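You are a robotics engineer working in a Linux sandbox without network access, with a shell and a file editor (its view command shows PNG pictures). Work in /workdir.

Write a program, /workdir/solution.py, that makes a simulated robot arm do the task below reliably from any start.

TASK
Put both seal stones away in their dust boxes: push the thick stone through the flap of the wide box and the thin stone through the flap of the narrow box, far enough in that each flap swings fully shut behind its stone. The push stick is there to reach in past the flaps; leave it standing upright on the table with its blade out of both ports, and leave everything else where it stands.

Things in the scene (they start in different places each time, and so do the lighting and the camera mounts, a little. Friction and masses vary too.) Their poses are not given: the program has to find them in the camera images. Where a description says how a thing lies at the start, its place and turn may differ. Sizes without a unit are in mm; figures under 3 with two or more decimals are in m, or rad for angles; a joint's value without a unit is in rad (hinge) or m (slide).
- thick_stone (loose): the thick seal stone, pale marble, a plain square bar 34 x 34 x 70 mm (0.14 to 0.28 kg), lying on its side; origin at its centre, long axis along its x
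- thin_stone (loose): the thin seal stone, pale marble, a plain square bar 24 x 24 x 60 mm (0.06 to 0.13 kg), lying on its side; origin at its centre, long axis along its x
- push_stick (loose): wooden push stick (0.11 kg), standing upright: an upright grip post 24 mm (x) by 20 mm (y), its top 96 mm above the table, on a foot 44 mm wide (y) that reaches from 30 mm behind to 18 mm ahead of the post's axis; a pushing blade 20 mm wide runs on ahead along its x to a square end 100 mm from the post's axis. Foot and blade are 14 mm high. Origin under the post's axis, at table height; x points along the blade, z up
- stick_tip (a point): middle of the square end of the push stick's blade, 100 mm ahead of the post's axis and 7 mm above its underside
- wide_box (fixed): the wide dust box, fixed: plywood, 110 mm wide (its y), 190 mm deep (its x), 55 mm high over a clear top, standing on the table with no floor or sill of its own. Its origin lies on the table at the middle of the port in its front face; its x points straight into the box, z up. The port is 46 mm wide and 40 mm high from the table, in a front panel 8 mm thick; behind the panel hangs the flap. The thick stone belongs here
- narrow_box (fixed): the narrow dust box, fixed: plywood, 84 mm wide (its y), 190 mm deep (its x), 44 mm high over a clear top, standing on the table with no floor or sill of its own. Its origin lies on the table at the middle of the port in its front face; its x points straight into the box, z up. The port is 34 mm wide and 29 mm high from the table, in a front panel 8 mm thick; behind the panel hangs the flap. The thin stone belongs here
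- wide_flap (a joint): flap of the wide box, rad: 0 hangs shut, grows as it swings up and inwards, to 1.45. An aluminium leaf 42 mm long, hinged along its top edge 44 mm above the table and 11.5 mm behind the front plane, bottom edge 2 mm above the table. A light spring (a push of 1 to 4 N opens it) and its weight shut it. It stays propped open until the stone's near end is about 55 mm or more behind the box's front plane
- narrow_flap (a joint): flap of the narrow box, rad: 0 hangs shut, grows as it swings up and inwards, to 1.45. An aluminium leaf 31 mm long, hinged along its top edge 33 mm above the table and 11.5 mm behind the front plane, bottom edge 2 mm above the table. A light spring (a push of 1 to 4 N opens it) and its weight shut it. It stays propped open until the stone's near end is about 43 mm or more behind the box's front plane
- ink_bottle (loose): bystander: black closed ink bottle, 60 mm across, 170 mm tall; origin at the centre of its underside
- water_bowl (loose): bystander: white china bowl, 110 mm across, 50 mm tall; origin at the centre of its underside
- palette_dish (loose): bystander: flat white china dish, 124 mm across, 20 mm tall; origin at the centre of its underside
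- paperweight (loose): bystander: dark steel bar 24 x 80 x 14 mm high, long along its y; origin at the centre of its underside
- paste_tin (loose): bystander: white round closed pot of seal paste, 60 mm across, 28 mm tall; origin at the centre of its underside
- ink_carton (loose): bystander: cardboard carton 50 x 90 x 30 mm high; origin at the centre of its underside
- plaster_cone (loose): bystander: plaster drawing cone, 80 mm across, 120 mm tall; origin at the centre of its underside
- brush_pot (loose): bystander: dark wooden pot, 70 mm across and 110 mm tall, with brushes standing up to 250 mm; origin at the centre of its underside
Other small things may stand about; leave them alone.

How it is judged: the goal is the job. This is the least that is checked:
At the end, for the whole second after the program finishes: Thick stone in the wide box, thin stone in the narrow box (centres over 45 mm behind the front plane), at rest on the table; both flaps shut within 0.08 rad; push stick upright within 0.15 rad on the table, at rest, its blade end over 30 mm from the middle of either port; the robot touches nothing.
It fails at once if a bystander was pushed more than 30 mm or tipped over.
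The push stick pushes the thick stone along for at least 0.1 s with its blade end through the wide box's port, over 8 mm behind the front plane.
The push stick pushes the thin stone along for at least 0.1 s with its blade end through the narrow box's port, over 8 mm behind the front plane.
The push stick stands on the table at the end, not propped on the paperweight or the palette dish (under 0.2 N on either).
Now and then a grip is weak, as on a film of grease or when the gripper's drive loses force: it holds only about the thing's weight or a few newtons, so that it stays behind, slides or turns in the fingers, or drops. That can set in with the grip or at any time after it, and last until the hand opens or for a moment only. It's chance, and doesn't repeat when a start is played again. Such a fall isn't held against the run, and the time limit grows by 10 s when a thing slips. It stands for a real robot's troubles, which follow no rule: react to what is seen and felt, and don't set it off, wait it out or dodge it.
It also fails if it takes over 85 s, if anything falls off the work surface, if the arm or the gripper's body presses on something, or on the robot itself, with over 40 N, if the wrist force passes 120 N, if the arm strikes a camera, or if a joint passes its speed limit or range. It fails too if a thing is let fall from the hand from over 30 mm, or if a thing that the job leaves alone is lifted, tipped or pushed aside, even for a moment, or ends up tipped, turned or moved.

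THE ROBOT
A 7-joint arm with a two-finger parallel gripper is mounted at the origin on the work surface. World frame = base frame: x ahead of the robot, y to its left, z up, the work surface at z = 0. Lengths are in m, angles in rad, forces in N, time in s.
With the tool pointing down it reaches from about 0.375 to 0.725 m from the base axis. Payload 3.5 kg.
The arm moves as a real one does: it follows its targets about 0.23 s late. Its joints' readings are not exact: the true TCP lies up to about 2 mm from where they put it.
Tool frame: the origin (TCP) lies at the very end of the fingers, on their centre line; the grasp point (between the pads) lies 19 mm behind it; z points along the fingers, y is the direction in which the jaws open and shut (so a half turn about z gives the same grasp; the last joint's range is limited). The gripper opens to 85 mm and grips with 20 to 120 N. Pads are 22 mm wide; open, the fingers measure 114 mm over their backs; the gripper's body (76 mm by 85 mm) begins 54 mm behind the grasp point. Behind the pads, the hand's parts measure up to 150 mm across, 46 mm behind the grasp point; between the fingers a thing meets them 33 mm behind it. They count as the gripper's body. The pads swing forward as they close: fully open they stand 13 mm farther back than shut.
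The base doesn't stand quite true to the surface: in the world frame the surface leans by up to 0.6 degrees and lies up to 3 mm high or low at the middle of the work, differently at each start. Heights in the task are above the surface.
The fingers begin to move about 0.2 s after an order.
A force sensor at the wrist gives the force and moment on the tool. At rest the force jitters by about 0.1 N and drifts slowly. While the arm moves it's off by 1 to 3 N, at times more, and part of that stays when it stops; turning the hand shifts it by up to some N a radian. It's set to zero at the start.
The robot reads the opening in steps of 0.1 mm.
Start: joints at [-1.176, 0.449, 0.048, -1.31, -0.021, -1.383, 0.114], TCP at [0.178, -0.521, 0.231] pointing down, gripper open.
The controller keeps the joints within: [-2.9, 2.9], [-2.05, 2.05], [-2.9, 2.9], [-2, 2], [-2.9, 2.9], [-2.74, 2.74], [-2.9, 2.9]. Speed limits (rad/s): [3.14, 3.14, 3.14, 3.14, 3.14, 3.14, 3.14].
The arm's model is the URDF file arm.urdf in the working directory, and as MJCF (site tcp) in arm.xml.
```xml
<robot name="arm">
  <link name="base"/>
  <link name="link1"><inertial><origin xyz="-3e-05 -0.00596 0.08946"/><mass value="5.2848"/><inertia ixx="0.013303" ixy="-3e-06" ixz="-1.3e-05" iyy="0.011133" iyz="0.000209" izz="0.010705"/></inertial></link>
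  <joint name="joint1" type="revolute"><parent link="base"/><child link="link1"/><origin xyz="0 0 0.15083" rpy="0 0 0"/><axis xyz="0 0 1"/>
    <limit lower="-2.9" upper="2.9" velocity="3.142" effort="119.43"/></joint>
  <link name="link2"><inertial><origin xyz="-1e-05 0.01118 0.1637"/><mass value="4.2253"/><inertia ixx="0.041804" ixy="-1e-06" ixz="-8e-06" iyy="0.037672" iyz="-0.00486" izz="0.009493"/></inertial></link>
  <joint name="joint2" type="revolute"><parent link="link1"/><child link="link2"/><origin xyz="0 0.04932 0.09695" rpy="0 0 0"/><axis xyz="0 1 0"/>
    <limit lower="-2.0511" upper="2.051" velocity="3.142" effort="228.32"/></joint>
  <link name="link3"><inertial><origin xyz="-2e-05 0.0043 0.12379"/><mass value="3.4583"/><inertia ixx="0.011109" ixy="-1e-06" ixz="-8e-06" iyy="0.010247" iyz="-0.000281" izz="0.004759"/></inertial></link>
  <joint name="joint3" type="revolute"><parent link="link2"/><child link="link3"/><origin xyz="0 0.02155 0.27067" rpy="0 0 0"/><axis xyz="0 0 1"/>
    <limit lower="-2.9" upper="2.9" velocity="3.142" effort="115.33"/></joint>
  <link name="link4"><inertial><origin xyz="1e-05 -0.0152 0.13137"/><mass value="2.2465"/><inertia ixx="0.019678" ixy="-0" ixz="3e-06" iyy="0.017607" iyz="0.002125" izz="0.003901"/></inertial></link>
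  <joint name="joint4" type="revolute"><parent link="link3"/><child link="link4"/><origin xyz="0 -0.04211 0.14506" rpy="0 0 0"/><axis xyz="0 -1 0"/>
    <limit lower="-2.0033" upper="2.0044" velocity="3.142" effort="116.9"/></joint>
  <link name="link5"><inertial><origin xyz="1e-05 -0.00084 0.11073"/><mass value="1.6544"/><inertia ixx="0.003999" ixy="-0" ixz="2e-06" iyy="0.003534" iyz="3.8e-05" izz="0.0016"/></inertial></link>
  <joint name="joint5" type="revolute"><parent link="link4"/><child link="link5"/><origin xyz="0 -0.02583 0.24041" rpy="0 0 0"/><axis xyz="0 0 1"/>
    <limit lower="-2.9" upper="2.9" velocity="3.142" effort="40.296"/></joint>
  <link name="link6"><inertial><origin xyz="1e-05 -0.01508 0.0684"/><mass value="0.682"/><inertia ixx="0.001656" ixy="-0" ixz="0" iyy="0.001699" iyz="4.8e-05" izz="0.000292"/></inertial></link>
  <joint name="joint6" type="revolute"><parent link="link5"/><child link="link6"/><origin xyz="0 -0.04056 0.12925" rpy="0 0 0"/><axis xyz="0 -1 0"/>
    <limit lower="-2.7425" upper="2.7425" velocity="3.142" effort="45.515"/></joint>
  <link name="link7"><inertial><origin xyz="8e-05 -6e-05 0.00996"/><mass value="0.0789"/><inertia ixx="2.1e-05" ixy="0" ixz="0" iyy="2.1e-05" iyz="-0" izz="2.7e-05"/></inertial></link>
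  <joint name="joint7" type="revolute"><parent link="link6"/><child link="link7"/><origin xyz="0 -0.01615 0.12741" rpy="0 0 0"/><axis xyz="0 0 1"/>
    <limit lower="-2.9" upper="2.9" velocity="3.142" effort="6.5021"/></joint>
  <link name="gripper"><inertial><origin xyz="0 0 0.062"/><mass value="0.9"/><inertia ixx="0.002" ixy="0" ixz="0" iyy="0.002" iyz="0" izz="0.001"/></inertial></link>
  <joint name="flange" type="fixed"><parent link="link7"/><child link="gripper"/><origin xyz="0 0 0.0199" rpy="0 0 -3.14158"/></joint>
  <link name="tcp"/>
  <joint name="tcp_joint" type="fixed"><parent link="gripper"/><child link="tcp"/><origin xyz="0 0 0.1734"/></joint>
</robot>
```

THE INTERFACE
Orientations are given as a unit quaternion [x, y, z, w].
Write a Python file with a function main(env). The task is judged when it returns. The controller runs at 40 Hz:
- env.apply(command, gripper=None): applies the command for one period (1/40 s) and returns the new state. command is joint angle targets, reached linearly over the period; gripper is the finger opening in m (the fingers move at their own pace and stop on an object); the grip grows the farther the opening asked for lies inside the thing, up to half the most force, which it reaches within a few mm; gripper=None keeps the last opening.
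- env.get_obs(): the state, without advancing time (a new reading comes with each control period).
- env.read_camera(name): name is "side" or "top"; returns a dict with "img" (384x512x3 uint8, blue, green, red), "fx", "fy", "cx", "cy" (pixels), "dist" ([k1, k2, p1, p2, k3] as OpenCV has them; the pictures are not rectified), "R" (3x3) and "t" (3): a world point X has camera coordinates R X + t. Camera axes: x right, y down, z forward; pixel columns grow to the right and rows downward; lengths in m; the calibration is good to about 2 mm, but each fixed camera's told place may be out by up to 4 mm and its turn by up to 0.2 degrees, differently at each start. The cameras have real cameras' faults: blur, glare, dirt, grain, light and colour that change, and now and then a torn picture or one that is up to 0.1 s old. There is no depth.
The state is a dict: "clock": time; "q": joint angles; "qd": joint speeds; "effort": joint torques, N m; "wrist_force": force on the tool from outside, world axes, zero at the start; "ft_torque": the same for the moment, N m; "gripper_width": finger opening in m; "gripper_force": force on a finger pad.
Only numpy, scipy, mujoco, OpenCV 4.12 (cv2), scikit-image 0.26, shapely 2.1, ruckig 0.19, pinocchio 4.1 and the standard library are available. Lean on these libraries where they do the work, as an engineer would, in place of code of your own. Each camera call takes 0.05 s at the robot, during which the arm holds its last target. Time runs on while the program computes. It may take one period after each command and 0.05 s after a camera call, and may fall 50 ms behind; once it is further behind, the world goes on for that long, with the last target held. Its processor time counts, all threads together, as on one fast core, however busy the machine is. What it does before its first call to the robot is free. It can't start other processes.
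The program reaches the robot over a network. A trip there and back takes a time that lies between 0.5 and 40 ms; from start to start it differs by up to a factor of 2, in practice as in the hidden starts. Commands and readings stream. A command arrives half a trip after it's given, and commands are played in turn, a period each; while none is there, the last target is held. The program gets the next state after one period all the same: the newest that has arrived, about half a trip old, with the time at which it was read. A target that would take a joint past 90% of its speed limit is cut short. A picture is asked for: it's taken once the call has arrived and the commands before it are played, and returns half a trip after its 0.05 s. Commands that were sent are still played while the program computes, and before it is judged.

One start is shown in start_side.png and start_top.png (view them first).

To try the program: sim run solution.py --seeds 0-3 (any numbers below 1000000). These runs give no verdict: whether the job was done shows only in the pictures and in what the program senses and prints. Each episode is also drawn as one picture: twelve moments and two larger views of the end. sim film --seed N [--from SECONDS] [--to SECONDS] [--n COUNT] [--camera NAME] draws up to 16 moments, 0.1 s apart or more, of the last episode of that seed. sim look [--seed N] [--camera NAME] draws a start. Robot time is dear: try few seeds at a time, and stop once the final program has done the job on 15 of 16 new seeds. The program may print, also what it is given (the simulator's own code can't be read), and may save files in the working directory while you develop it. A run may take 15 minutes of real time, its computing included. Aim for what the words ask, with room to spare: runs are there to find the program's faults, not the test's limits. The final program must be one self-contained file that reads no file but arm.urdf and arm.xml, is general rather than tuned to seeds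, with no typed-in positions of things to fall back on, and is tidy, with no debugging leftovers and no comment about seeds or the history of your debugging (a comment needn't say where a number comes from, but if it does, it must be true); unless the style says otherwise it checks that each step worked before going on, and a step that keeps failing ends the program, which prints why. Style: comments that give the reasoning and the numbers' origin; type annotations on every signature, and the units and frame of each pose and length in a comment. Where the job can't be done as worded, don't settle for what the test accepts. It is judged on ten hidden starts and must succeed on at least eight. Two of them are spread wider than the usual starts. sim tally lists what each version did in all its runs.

View /workdir/start_side.png

View /workdir/start_top.png

```bash
cd /workdir; ls -la; cat arm.xml; sim --help; nproc; python -V
```

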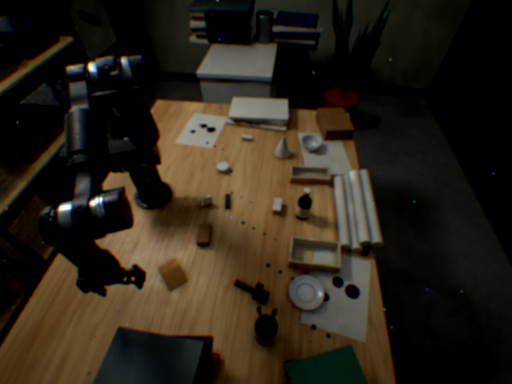

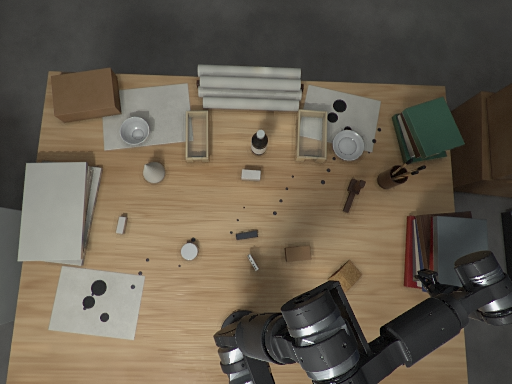

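```text
total 460
drwxr-xr-x  3 agent agent   4096 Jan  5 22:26 .
drwxr-xr-x 23 root  root    4096 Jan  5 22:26 ..
-rw-r--r--  1 agent agent   3482 Jan  1  1970 arm.urdf
-rw-r--r--  1 agent agent   2422 Jan  1  1970 arm.xml
drwxr-xr-x  2 agent agent   4096 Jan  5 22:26 pics
-rw-r--r--  1 agent agent 199909 Jan  1  1970 start_side.png
-rw-r--r--  1 agent agent 247598 Jan  1  1970 start_top.png
<mujoco model="arm">
  <compiler angle="radian" eulerseq="XYZ"/>
  <worldbody>
    <body name="link1" pos="0 0 0.15083" euler="0 0 0">
      <joint name="joint1" axis="0 0 1" range="-2.9 2.9" armature="0.649"/>
      <inertial pos="-3e-05 -0.00596 0.08946" mass="5.2848" fullinertia="0.013303 0.011133 0.010705 -3e-06 -1.3e-05 0.000209"/>
      <body name="link2" pos="0 0.04932 0.09695" euler="0 0 0">
        <joint name="joint2" axis="0 1 0" range="-2.0511 2.051" armature="1.26"/>
        <inertial pos="-1e-05 0.01118 0.1637" mass="4.2253" fullinertia="0.041804 0.037672 0.009493 -1e-06 -8e-06 -0.00486"/>
        <body name="link3" pos="0 0.02155 0.27067" euler="0 0 0">
          <joint name="joint3" axis="0 0 1" range="-2.9 2.9" armature="0.339"/>
          <inertial pos="-2e-05 0.0043 0.12379" mass="3.4583" fullinertia="0.011109 0.010247 0.004759 -1e-06 -8e-06 -0.000281"/>
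          <body name="link4" pos="0 -0.04211 0.14506" euler="0 0 0">
            <joint name="joint4" axis="0 -1 0" range="-2.0033 2.0044" armature="0.395"/>
            <inertial pos="1e-05 -0.0152 0.13137" mass="2.2465" fullinertia="0.019678 0.017607 0.003901 -0 3e-06 0.002125"/>
            <body name="link5" pos="0 -0.02583 0.24041" euler="0 0 0">
              <joint name="joint5" axis="0 0 1" range="-2.9 2.9" armature="0.0465"/>
              <inertial pos="1e-05 -0.00084 0.11073" mass="1.6544" fullinertia="0.003999 0.003534 0.0016 -0 2e-06 3.8e-05"/>
              <body name="link6" pos="0 -0.04056 0.12925" euler="0 0 0">
                <joint name="joint6" axis="0 -1 0" range="-2.7425 2.7425" armature="0.0544"/>
                <inertial pos="1e-05 -0.01508 0.0684" mass="0.682" fullinertia="0.001656 0.001699 0.000292 -0 0 4.8e-05"/>
                <body name="link7" pos="0 -0.01615 0.12741" euler="0 0 0">
                  <joint name="joint7" axis="0 0 1" range="-2.9 2.9" armature="0.00409"/>
                  <inertial pos="8e-05 -6e-05 0.00996" mass="0.0789" fullinertia="2.1e-05 2.1e-05 2.7e-05 0 0 -0"/>
                  <body name="gripper" pos="0 0 0.0199" euler="0 0 -3.14158">
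                    <inertial pos="0 0 0.062" mass="0.9" diaginertia="0.002 0.002 0.001"/>
                    <site name="tcp" pos="0 0 0.1734"/>
                  </body>
                </body>
              </body>
            </body>
          </body>
        </body>
      </body>
    </body>
  </worldbody>
</mujoco>usage: sim [-h] {run,look,film,tally} ...

positional arguments:
  {run,look,film,tally}

options:
  -h, --help            show this help message and exit
4
Python 3.13.15
```

```bash
cd /workdir; for c in run look film tally; do sim $c --help; done; ls pics; sim tally; python -c "
import cv2
for n in ['top','side']:
    i=cv2.imread(f'start_{n}.png'); print(i.shape)
    c=i[80:300,100:420] if n=='top' else i[110:330,130:400]
    cv2.imwrite(f'/tmp/{n}.png',cv2.resize(c,None,fx=4,fy=4,interpolation=cv2.INTER_CUBIC))
"; pip list 2>/dev/null
```

View /tmp/top.png

View /tmp/side.png

```text
usage: sim run [-h] [--seeds SEEDS] [--film] program

positional arguments:
  program

options:
  -h, --help     show this help message and exit
  --seeds SEEDS
  --film
usage: sim look [-h] [--seed SEED] [--camera CAMERA]

options:
  -h, --help       show this help message and exit
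  --seed SEED
  --camera CAMERA
usage: sim film [-h] [--seed SEED] [--from START] [--to STOP] [--n N]
                [--camera CAMERA]

options:
  -h, --help       show this help message and exit
  --seed SEED
  --from START
  --to STOP
  --n N
  --camera CAMERA
usage: sim tally [-h] [program]

positional arguments:
  program

options:
  -h, --help  show this help message and exit
no runs yet
(384, 512, 3)
(384, 512, 3)
```

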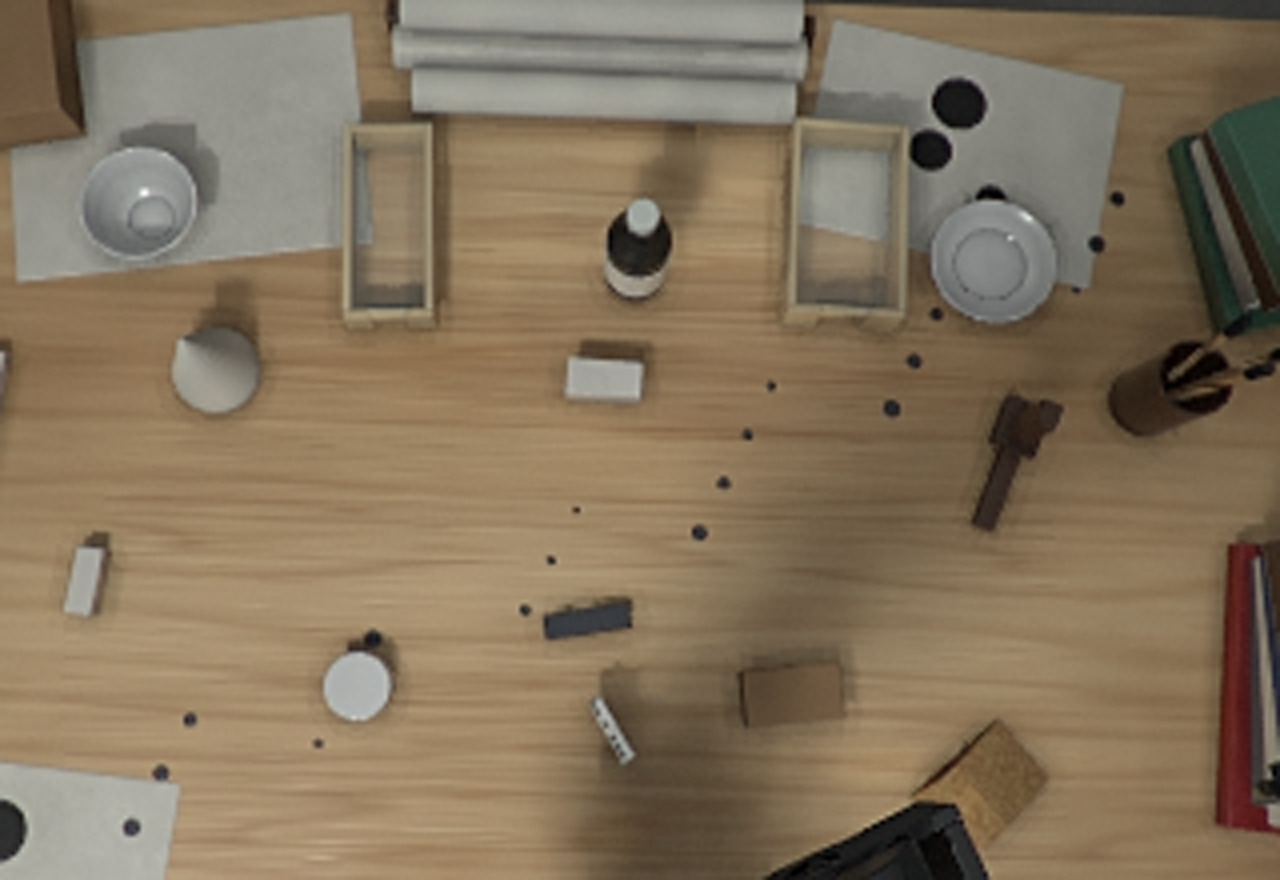

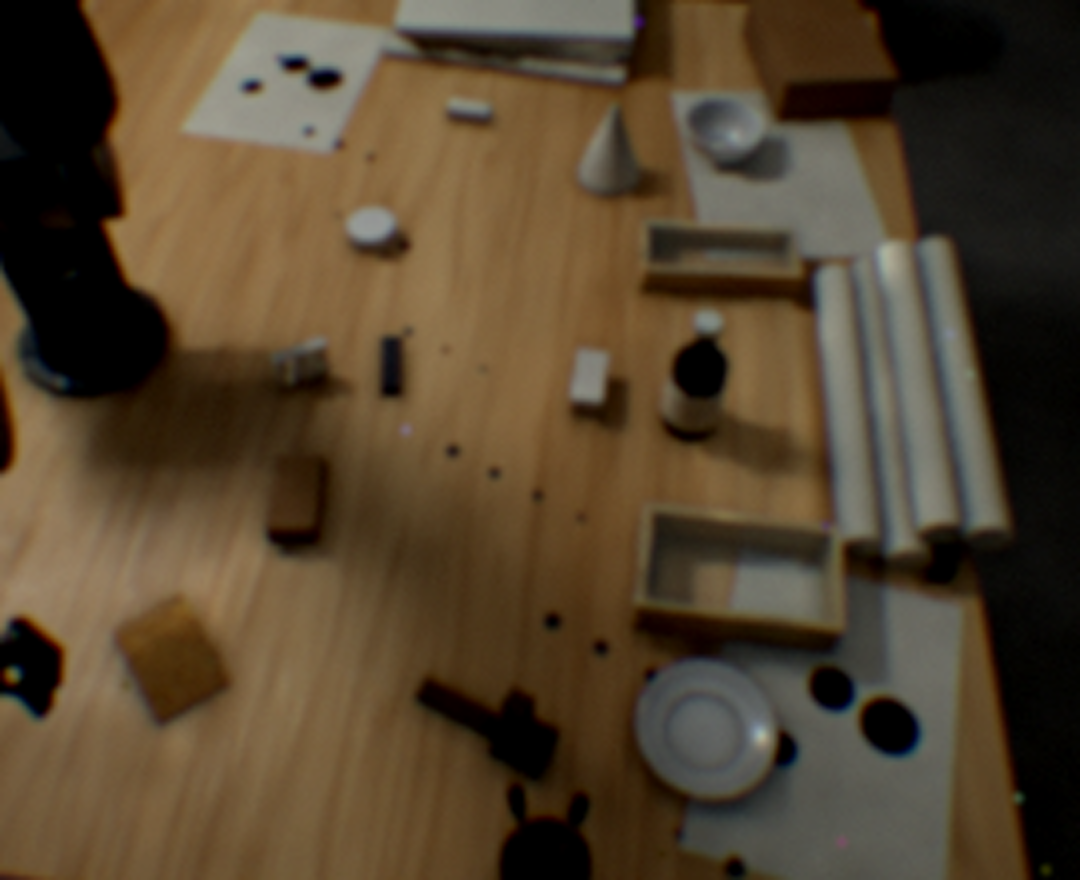

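```bash
cd /workdir; time sim look --seed 1; sim look --seed 2 --camera top; ls -la pics
```

```text
picture: /workdir/pics/look_1.png
picture: /workdir/pics/look_2.png
total 612
drwxr-xr-x 2 agent agent   4096 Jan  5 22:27 .
drwxr-xr-x 3 agent agent   4096 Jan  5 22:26 ..
-rw-r--r-- 1 agent agent 251707 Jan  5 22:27 look_1.png
-rw-r--r-- 1 agent agent 362823 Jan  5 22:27 look_2.png

real	0m4.298s
user	0m0.041s
sys	0m0.013s
```

```bash
cd /workdir; for s in 0 3 4 5 6 7 8 9 10 11; do sim look --seed $s --camera top >/dev/null; done; sim look --seed 1 --camera top;  python -c "
import cv2,numpy as np
im=[cv2.imread(f'pics/look_{s}.png') for s in range(12)]
print(im[0].shape)
im=[cv2.resize(i,(512,384)) for i in im]
cv2.imwrite('/tmp/m.png',np.vstack([np.hstack(im[i*3:i*3+3]) for i in range(4)]))"
```

View /tmp/m.png

```text
picture: /workdir/pics/look_13.png
[ WARN:0@0.016] global loadsave.cpp:275 findDecoder imread_('pics/look_0.png'): can't open/read file: check file path/integrity
Traceback (most recent call last):
  File "<string>", line 4, in <module>
    print(im[0].shape)
          ^^^^^^^^^^^
AttributeError: 'NoneType' object has no attribute 'shape'
```

```text
The path /tmp/m.png does not exist. Please provide a valid path.
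```

```bash
cd /workdir; python -c "
import cv2,numpy as np
im=[cv2.imread(f'pics/look_{s}.png') for s in [3,13,2,4,5,6,7,8,9,10,11,12]]
print(im[0].shape)
im=[cv2.resize(i,(512,384),interpolation=cv2.INTER_AREA) for i in im]
cv2.imwrite('/tmp/m.png',np.vstack([np.hstack(im[i*3:i*3+3]) for i in range(4)]))"
```

View /tmp/m.png

```text
(384, 512, 3)
```

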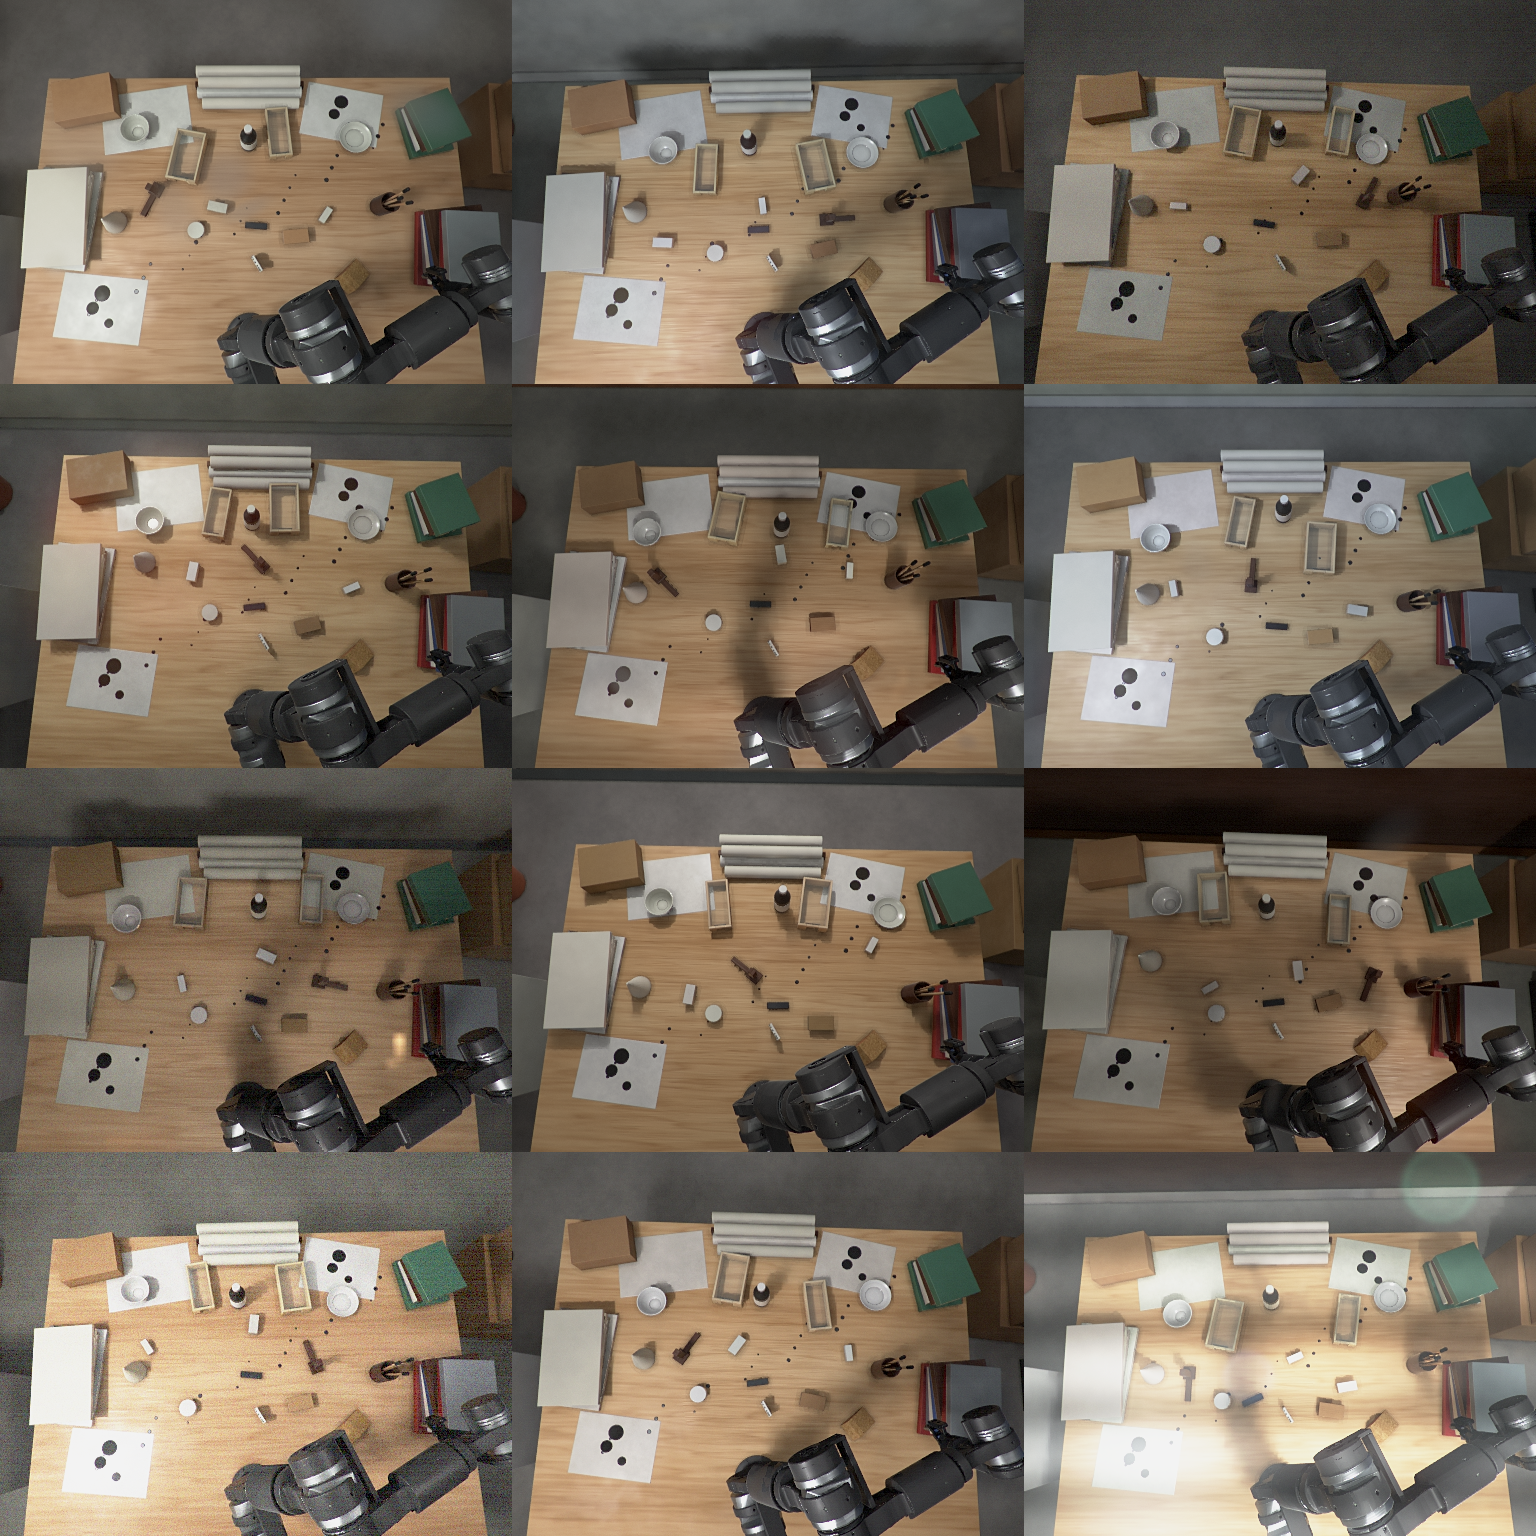

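```bash
cd /workdir; mkdir -p dev data; cat > dev/capture.py <<'E'
import pickle, numpy as np, time, os
def main(env):
    d={'top':[], 'side':[]}
    t0=env.get_obs()['clock']
    for i in range(6):
        for n in d: d[n].append(env.read_camera(n))
    o=env.get_obs(); d['obs']=o
    k='%08d'%(abs(d['top'][0]['t'][0])*1e8)
    pickle.dump(d,open(f'/workdir/data/cap_{k}.pkl','wb'))
    print('KEY',k,t0,o['clock'])
    for n in ['top','side']:
        c=d[n][0]; print(n,np.round([c['fx'],c['fy'],c['cx'],c['cy']],1),np.round(c['dist'],3),np.round(-np.array(c['R']).T@c['t'],3))
E
time sim run dev/capture.py --seeds 0-15 | tee data/cap0.log | head -60; ls data; sim tally
```

```text
seed 0: ran (2.06 s)
  peaks (forces smoothed over 0.04 s; joint_speed as a share of its limit): {'wrist_N': 0.03, 'joint_speed': 0.0}
  printed:
    KEY 01912674 0.0 0.75
    top [330.5 330.5 255.5 191.5] [-0.  0.  0.  0.  0.] [ 0.294 -0.025  1.217]
    side [267.2 267.2 264.4 198.4] [-0.03  0.    0.    0.    0.  ] [ 0.587 -0.742  0.934]
seed 1: ran (2.02 s)
  peaks (forces smoothed over 0.04 s; joint_speed as a share of its limit): {'wrist_N': 0.02, 'joint_speed': 0.0}
  printed:
    KEY 00083467 0.0 0.7167
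    top [330.5 330.5 255.5 191.5] [-0.  0.  0.  0.  0.] [ 0.289 -0.008  1.239]
    side [267.2 267.2 264.4 198.4] [-0.03  0.    0.    0.    0.  ] [ 0.594 -0.721  0.949]
seed 2: ran (2.02 s)
  peaks (forces smoothed over 0.04 s; joint_speed as a share of its limit): {'wrist_N': 0.04, 'joint_speed': 0.0}
  printed:
    KEY 02922874 0.0 0.725
    top [330.5 330.5 255.5 191.5] [-0.  0.  0.  0.  0.] [0.286 0.    1.239]
    side [267.2 267.2 264.4 198.4] [-0.03  0.    0.    0.    0.  ] [ 0.581 -0.726  0.965]
seed 3: ran (2.06 s)
  peaks (forces smoothed over 0.04 s; joint_speed as a share of its limit): {'wrist_N': 0.17, 'joint_speed': 0.0}
  printed:
    KEY 00572764 0.0 0.75
    top [330.5 330.5 255.5 191.5] [-0.  0.  0.  0.  0.] [ 0.29  -0.011  1.237]
    side [267.2 267.2 264.4 198.4] [-0.03  0.    0.    0.    0.  ] [ 0.557 -0.717  0.931]
seed 4: ran (2.08 s)
  peaks (forces smoothed over 0.04 s; joint_speed as a share of its limit): {'wrist_N': 0.01, 'joint_speed': 0.0}
  printed:
    KEY 00955005 0.0 0.775
    top [330.5 330.5 255.5 191.5] [-0.  0.  0.  0.  0.] [ 0.287 -0.019  1.246]
    side [267.2 267.2 264.4 198.4] [-0.03  0.    0.    0.    0.  ] [ 0.608 -0.747  0.967]
seed 5: ran (2.04 s)
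  peaks (forces smoothed over 0.04 s; joint_speed as a share of its limit): {'wrist_N': 0.04, 'joint_speed': 0.0}
  printed:
    KEY 01174264 0.0 0.7417
    top [330.5 330.5 255.5 191.5] [-0.  0.  0.  0.  0.] [ 0.288 -0.007  1.228]
    side [267.2 267.2 264.4 198.4] [-0.03  0.    0.    0.    0.  ] [ 0.571 -0.733  0.947]
seed 6: ran (2.03 s)
  peaks (forces smoothed over 0.04 s; joint_speed as a share of its limit): {'wrist_N': 0.01, 'joint_speed': 0.0}
  printed:
    KEY 02965183 0.0 0.7333
    top [330.5 330.5 255.5 191.5] [-0.  0.  0.  0.  0.] [ 0.325 -0.025  1.233]
    side [267.2 267.2 264.4 198.4] [-0.03  0.    0.    0.    0.  ] [ 0.595 -0.739  0.947]
seed 7: ran (2.02 s)
  peaks (forces smoothed over 0.04 s; joint_speed as a share of its limit): {'wrist_N': 0.15, 'joint_speed': 0.0}
  printed:
    KEY 01157880 0.0 0.7167
    top [330.5 330.5 255.5 191.5] [-0.  0.  0.  0.  0.] [ 0.27  -0.027  1.221]
    side [267.2 267.2 264.4 198.4] [-0.03  0.    0.    0.    0.  ] [ 0.565 -0.75   0.95 ]
seed 8: ran (2.05 s)
  peaks (forces smoothed over 0.04 s; joint_speed as a share of its limit): {'wrist_N': 0.01, 'joint_speed': 0.0}
  printed:
    KEY 04072600 0.0 0.75
    top [330.5 330.5 255.5 191.5] [-0.  0.  0.  0.  0.] [0.314 0.002 1.232]
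    side [267.2 267.2 264.4 198.4] [-0.03  0.    0.    0.    0.  ] [ 0.606 -0.733  0.972]
seed 9: ran (2.02 s)
  peaks (forces smoothed over 0.04 s; joint_speed as a share of its limit): {'wrist_N': 0.01, 'joint_speed': 0.0}
  printed:
    KEY 00217272 0.0 0.7167
    top [330.5 330.5 255.5 191.5] [-0.  0.  0.  0.  0.] [ 0.295 -0.006  1.241]
    side [267.2 267.2 264.4 198.4] [-0.03  0.    0.    0.    0.  ] [ 0.607 -0.717  0.959]
cap0.log
cap_00083467.pkl
cap_00217272.pkl
cap_00356456.pkl
cap_00572764.pkl
cap_00955005.pkl
cap_01157880.pkl
cap_01174264.pkl
cap_01912674.pkl
cap_02922874.pkl
cap_02965183.pkl
cap_03835983.pkl
cap_04072600.pkl
version 1, dev/capture.py: 12 runs, on seeds 0-11; peak wrist force 0 N, highest fall 0 mm, largest shift of a thing to be left alone 0 mm
The program as it stands hasn't run.

real	0m32.813s
user	0m0.043s
sys	0m0.013s
```

```bash
cd /workdir; tail -3 data/cap0.log; sim run dev/capture.py --seeds 12-23 > data/cap1.log; cat > dev/ren.py <<'E'
import re,os,glob
for f in glob.glob('data/cap*.log'):
    for s,k in re.findall(r'seed (\d+):.*?KEY (\d+)',open(f).read(),re.S):
        if os.path.exists(f'data/cap_{k}.pkl'): os.rename(f'data/cap_{k}.pkl',f'data/s{s}.pkl')
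E
python dev/ren.py; ls data
cat > dev/rect.py <<'E'
import pickle,cv2,numpy as np,sys
def rect(c,img,z=0.0,res=0.002):
    xs=np.arange(0.95,0.1,-res); ys=np.arange(0.62,-0.62,-res)
    X,Y=np.meshgrid(xs,ys,indexing='ij')
    P=np.stack([X,Y,X*0+z],-1)@np.array(c['R']).T+c['t']
    u=P[...,:2]/P[...,2:]; u=u*(1+c['dist'][0]*(u**2).sum(-1,keepdims=True))
    return cv2.remap(img,(u[...,0]*c['fx']+c['cx']).astype('f'),(u[...,1]*c['fy']+c['cy']).astype('f'),cv2.INTER_CUBIC)
rows=[]
for s in sys.argv[1:]:
    d=pickle.load(open(f'data/s{s}.pkl','rb'))
    rows.append(np.hstack([rect(d[n][0],np.median([c['img'] for c in d[n]],0).astype('f'),0.03,0.0016) for n in ['top','side']]))
cv2.imwrite('/tmp/m.png',np.vstack(rows).clip(0,255))
E
python dev/rect.py 6 9 11
```

View /tmp/m.png

```text
    KEY 00217272 0.0 0.7167
    top [330.5 330.5 255.5 191.5] [-0.  0.  0.  0.  0.] [ 0.295 -0.006  1.241]
    side [267.2 267.2 264.4 198.4] [-0.03  0.    0.    0.    0.  ] [ 0.607 -0.717  0.959]
cap0.log
cap1.log
cap_00356456.pkl
cap_03835983.pkl
s0.pkl
s1.pkl
s12.pkl
s13.pkl
s14.pkl
s15.pkl
s16.pkl
s17.pkl
s18.pkl
s19.pkl
s2.pkl
s20.pkl
s21.pkl
s22.pkl
s23.pkl
s3.pkl
s4.pkl
s5.pkl
s6.pkl
s7.pkl
s8.pkl
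s9.pkl
Traceback (most recent call last):
  File "/workdir/dev/rect.py", line 10, in <module>
    d=pickle.load(open(f'data/s{s}.pkl','rb'))
                  ~~~~^^^^^^^^^^^^^^^^^^^^^^^
FileNotFoundError: [Errno 2] No such file or directory: 'data/s11.pkl'
```

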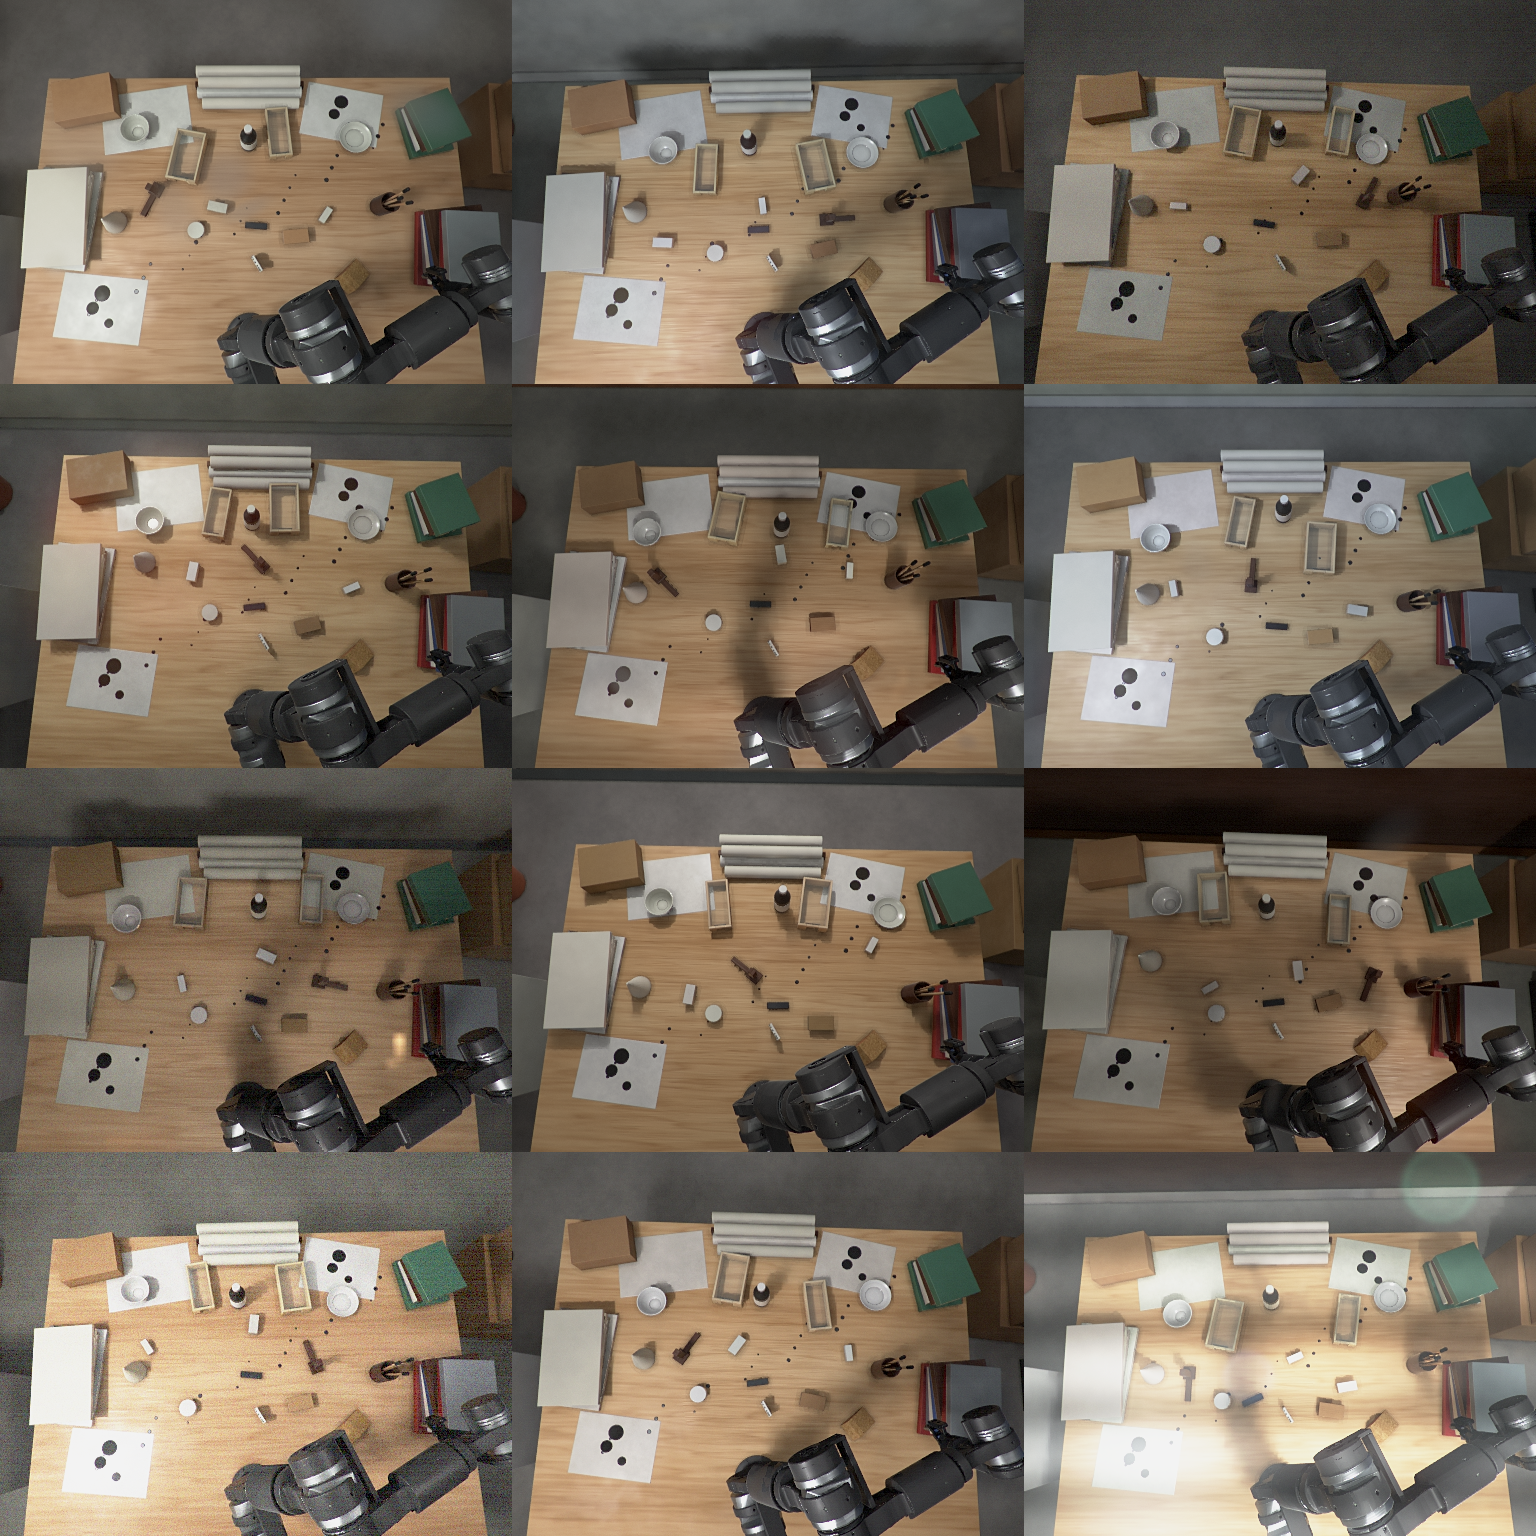

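```bash
cd /workdir; python - <<'E'
import pickle,glob,os
fs=sorted(glob.glob('data/cap_*.pkl'),key=lambda f:pickle.load(open(f,'rb'))['top'][0]['img'].mean())
os.rename(fs[0],'data/s10.pkl');os.rename(fs[1],'data/s11.pkl')
E
python dev/rect.py 6 9 11; python - <<'E'
import pickle,cv2,numpy as np
im=[np.median([c['img'] for c in pickle.load(open(f'data/s{s}.pkl','rb'))['top']],0) for s in range(12,24)]
cv2.imwrite('/tmp/m2.png',np.vstack([np.hstack(im[i*3:i*3+3]) for i in range(4)]))
E
```

View /tmp/m.png

View /tmp/m2.png

```text
[ WARN:0@0.750] global loadsave.cpp:1063 imwrite_ Unsupported depth image for selected encoder is fallbacked to CV_8U.
[ WARN:0@0.805] global loadsave.cpp:1063 imwrite_ Unsupported depth image for selected encoder is fallbacked to CV_8U.
```

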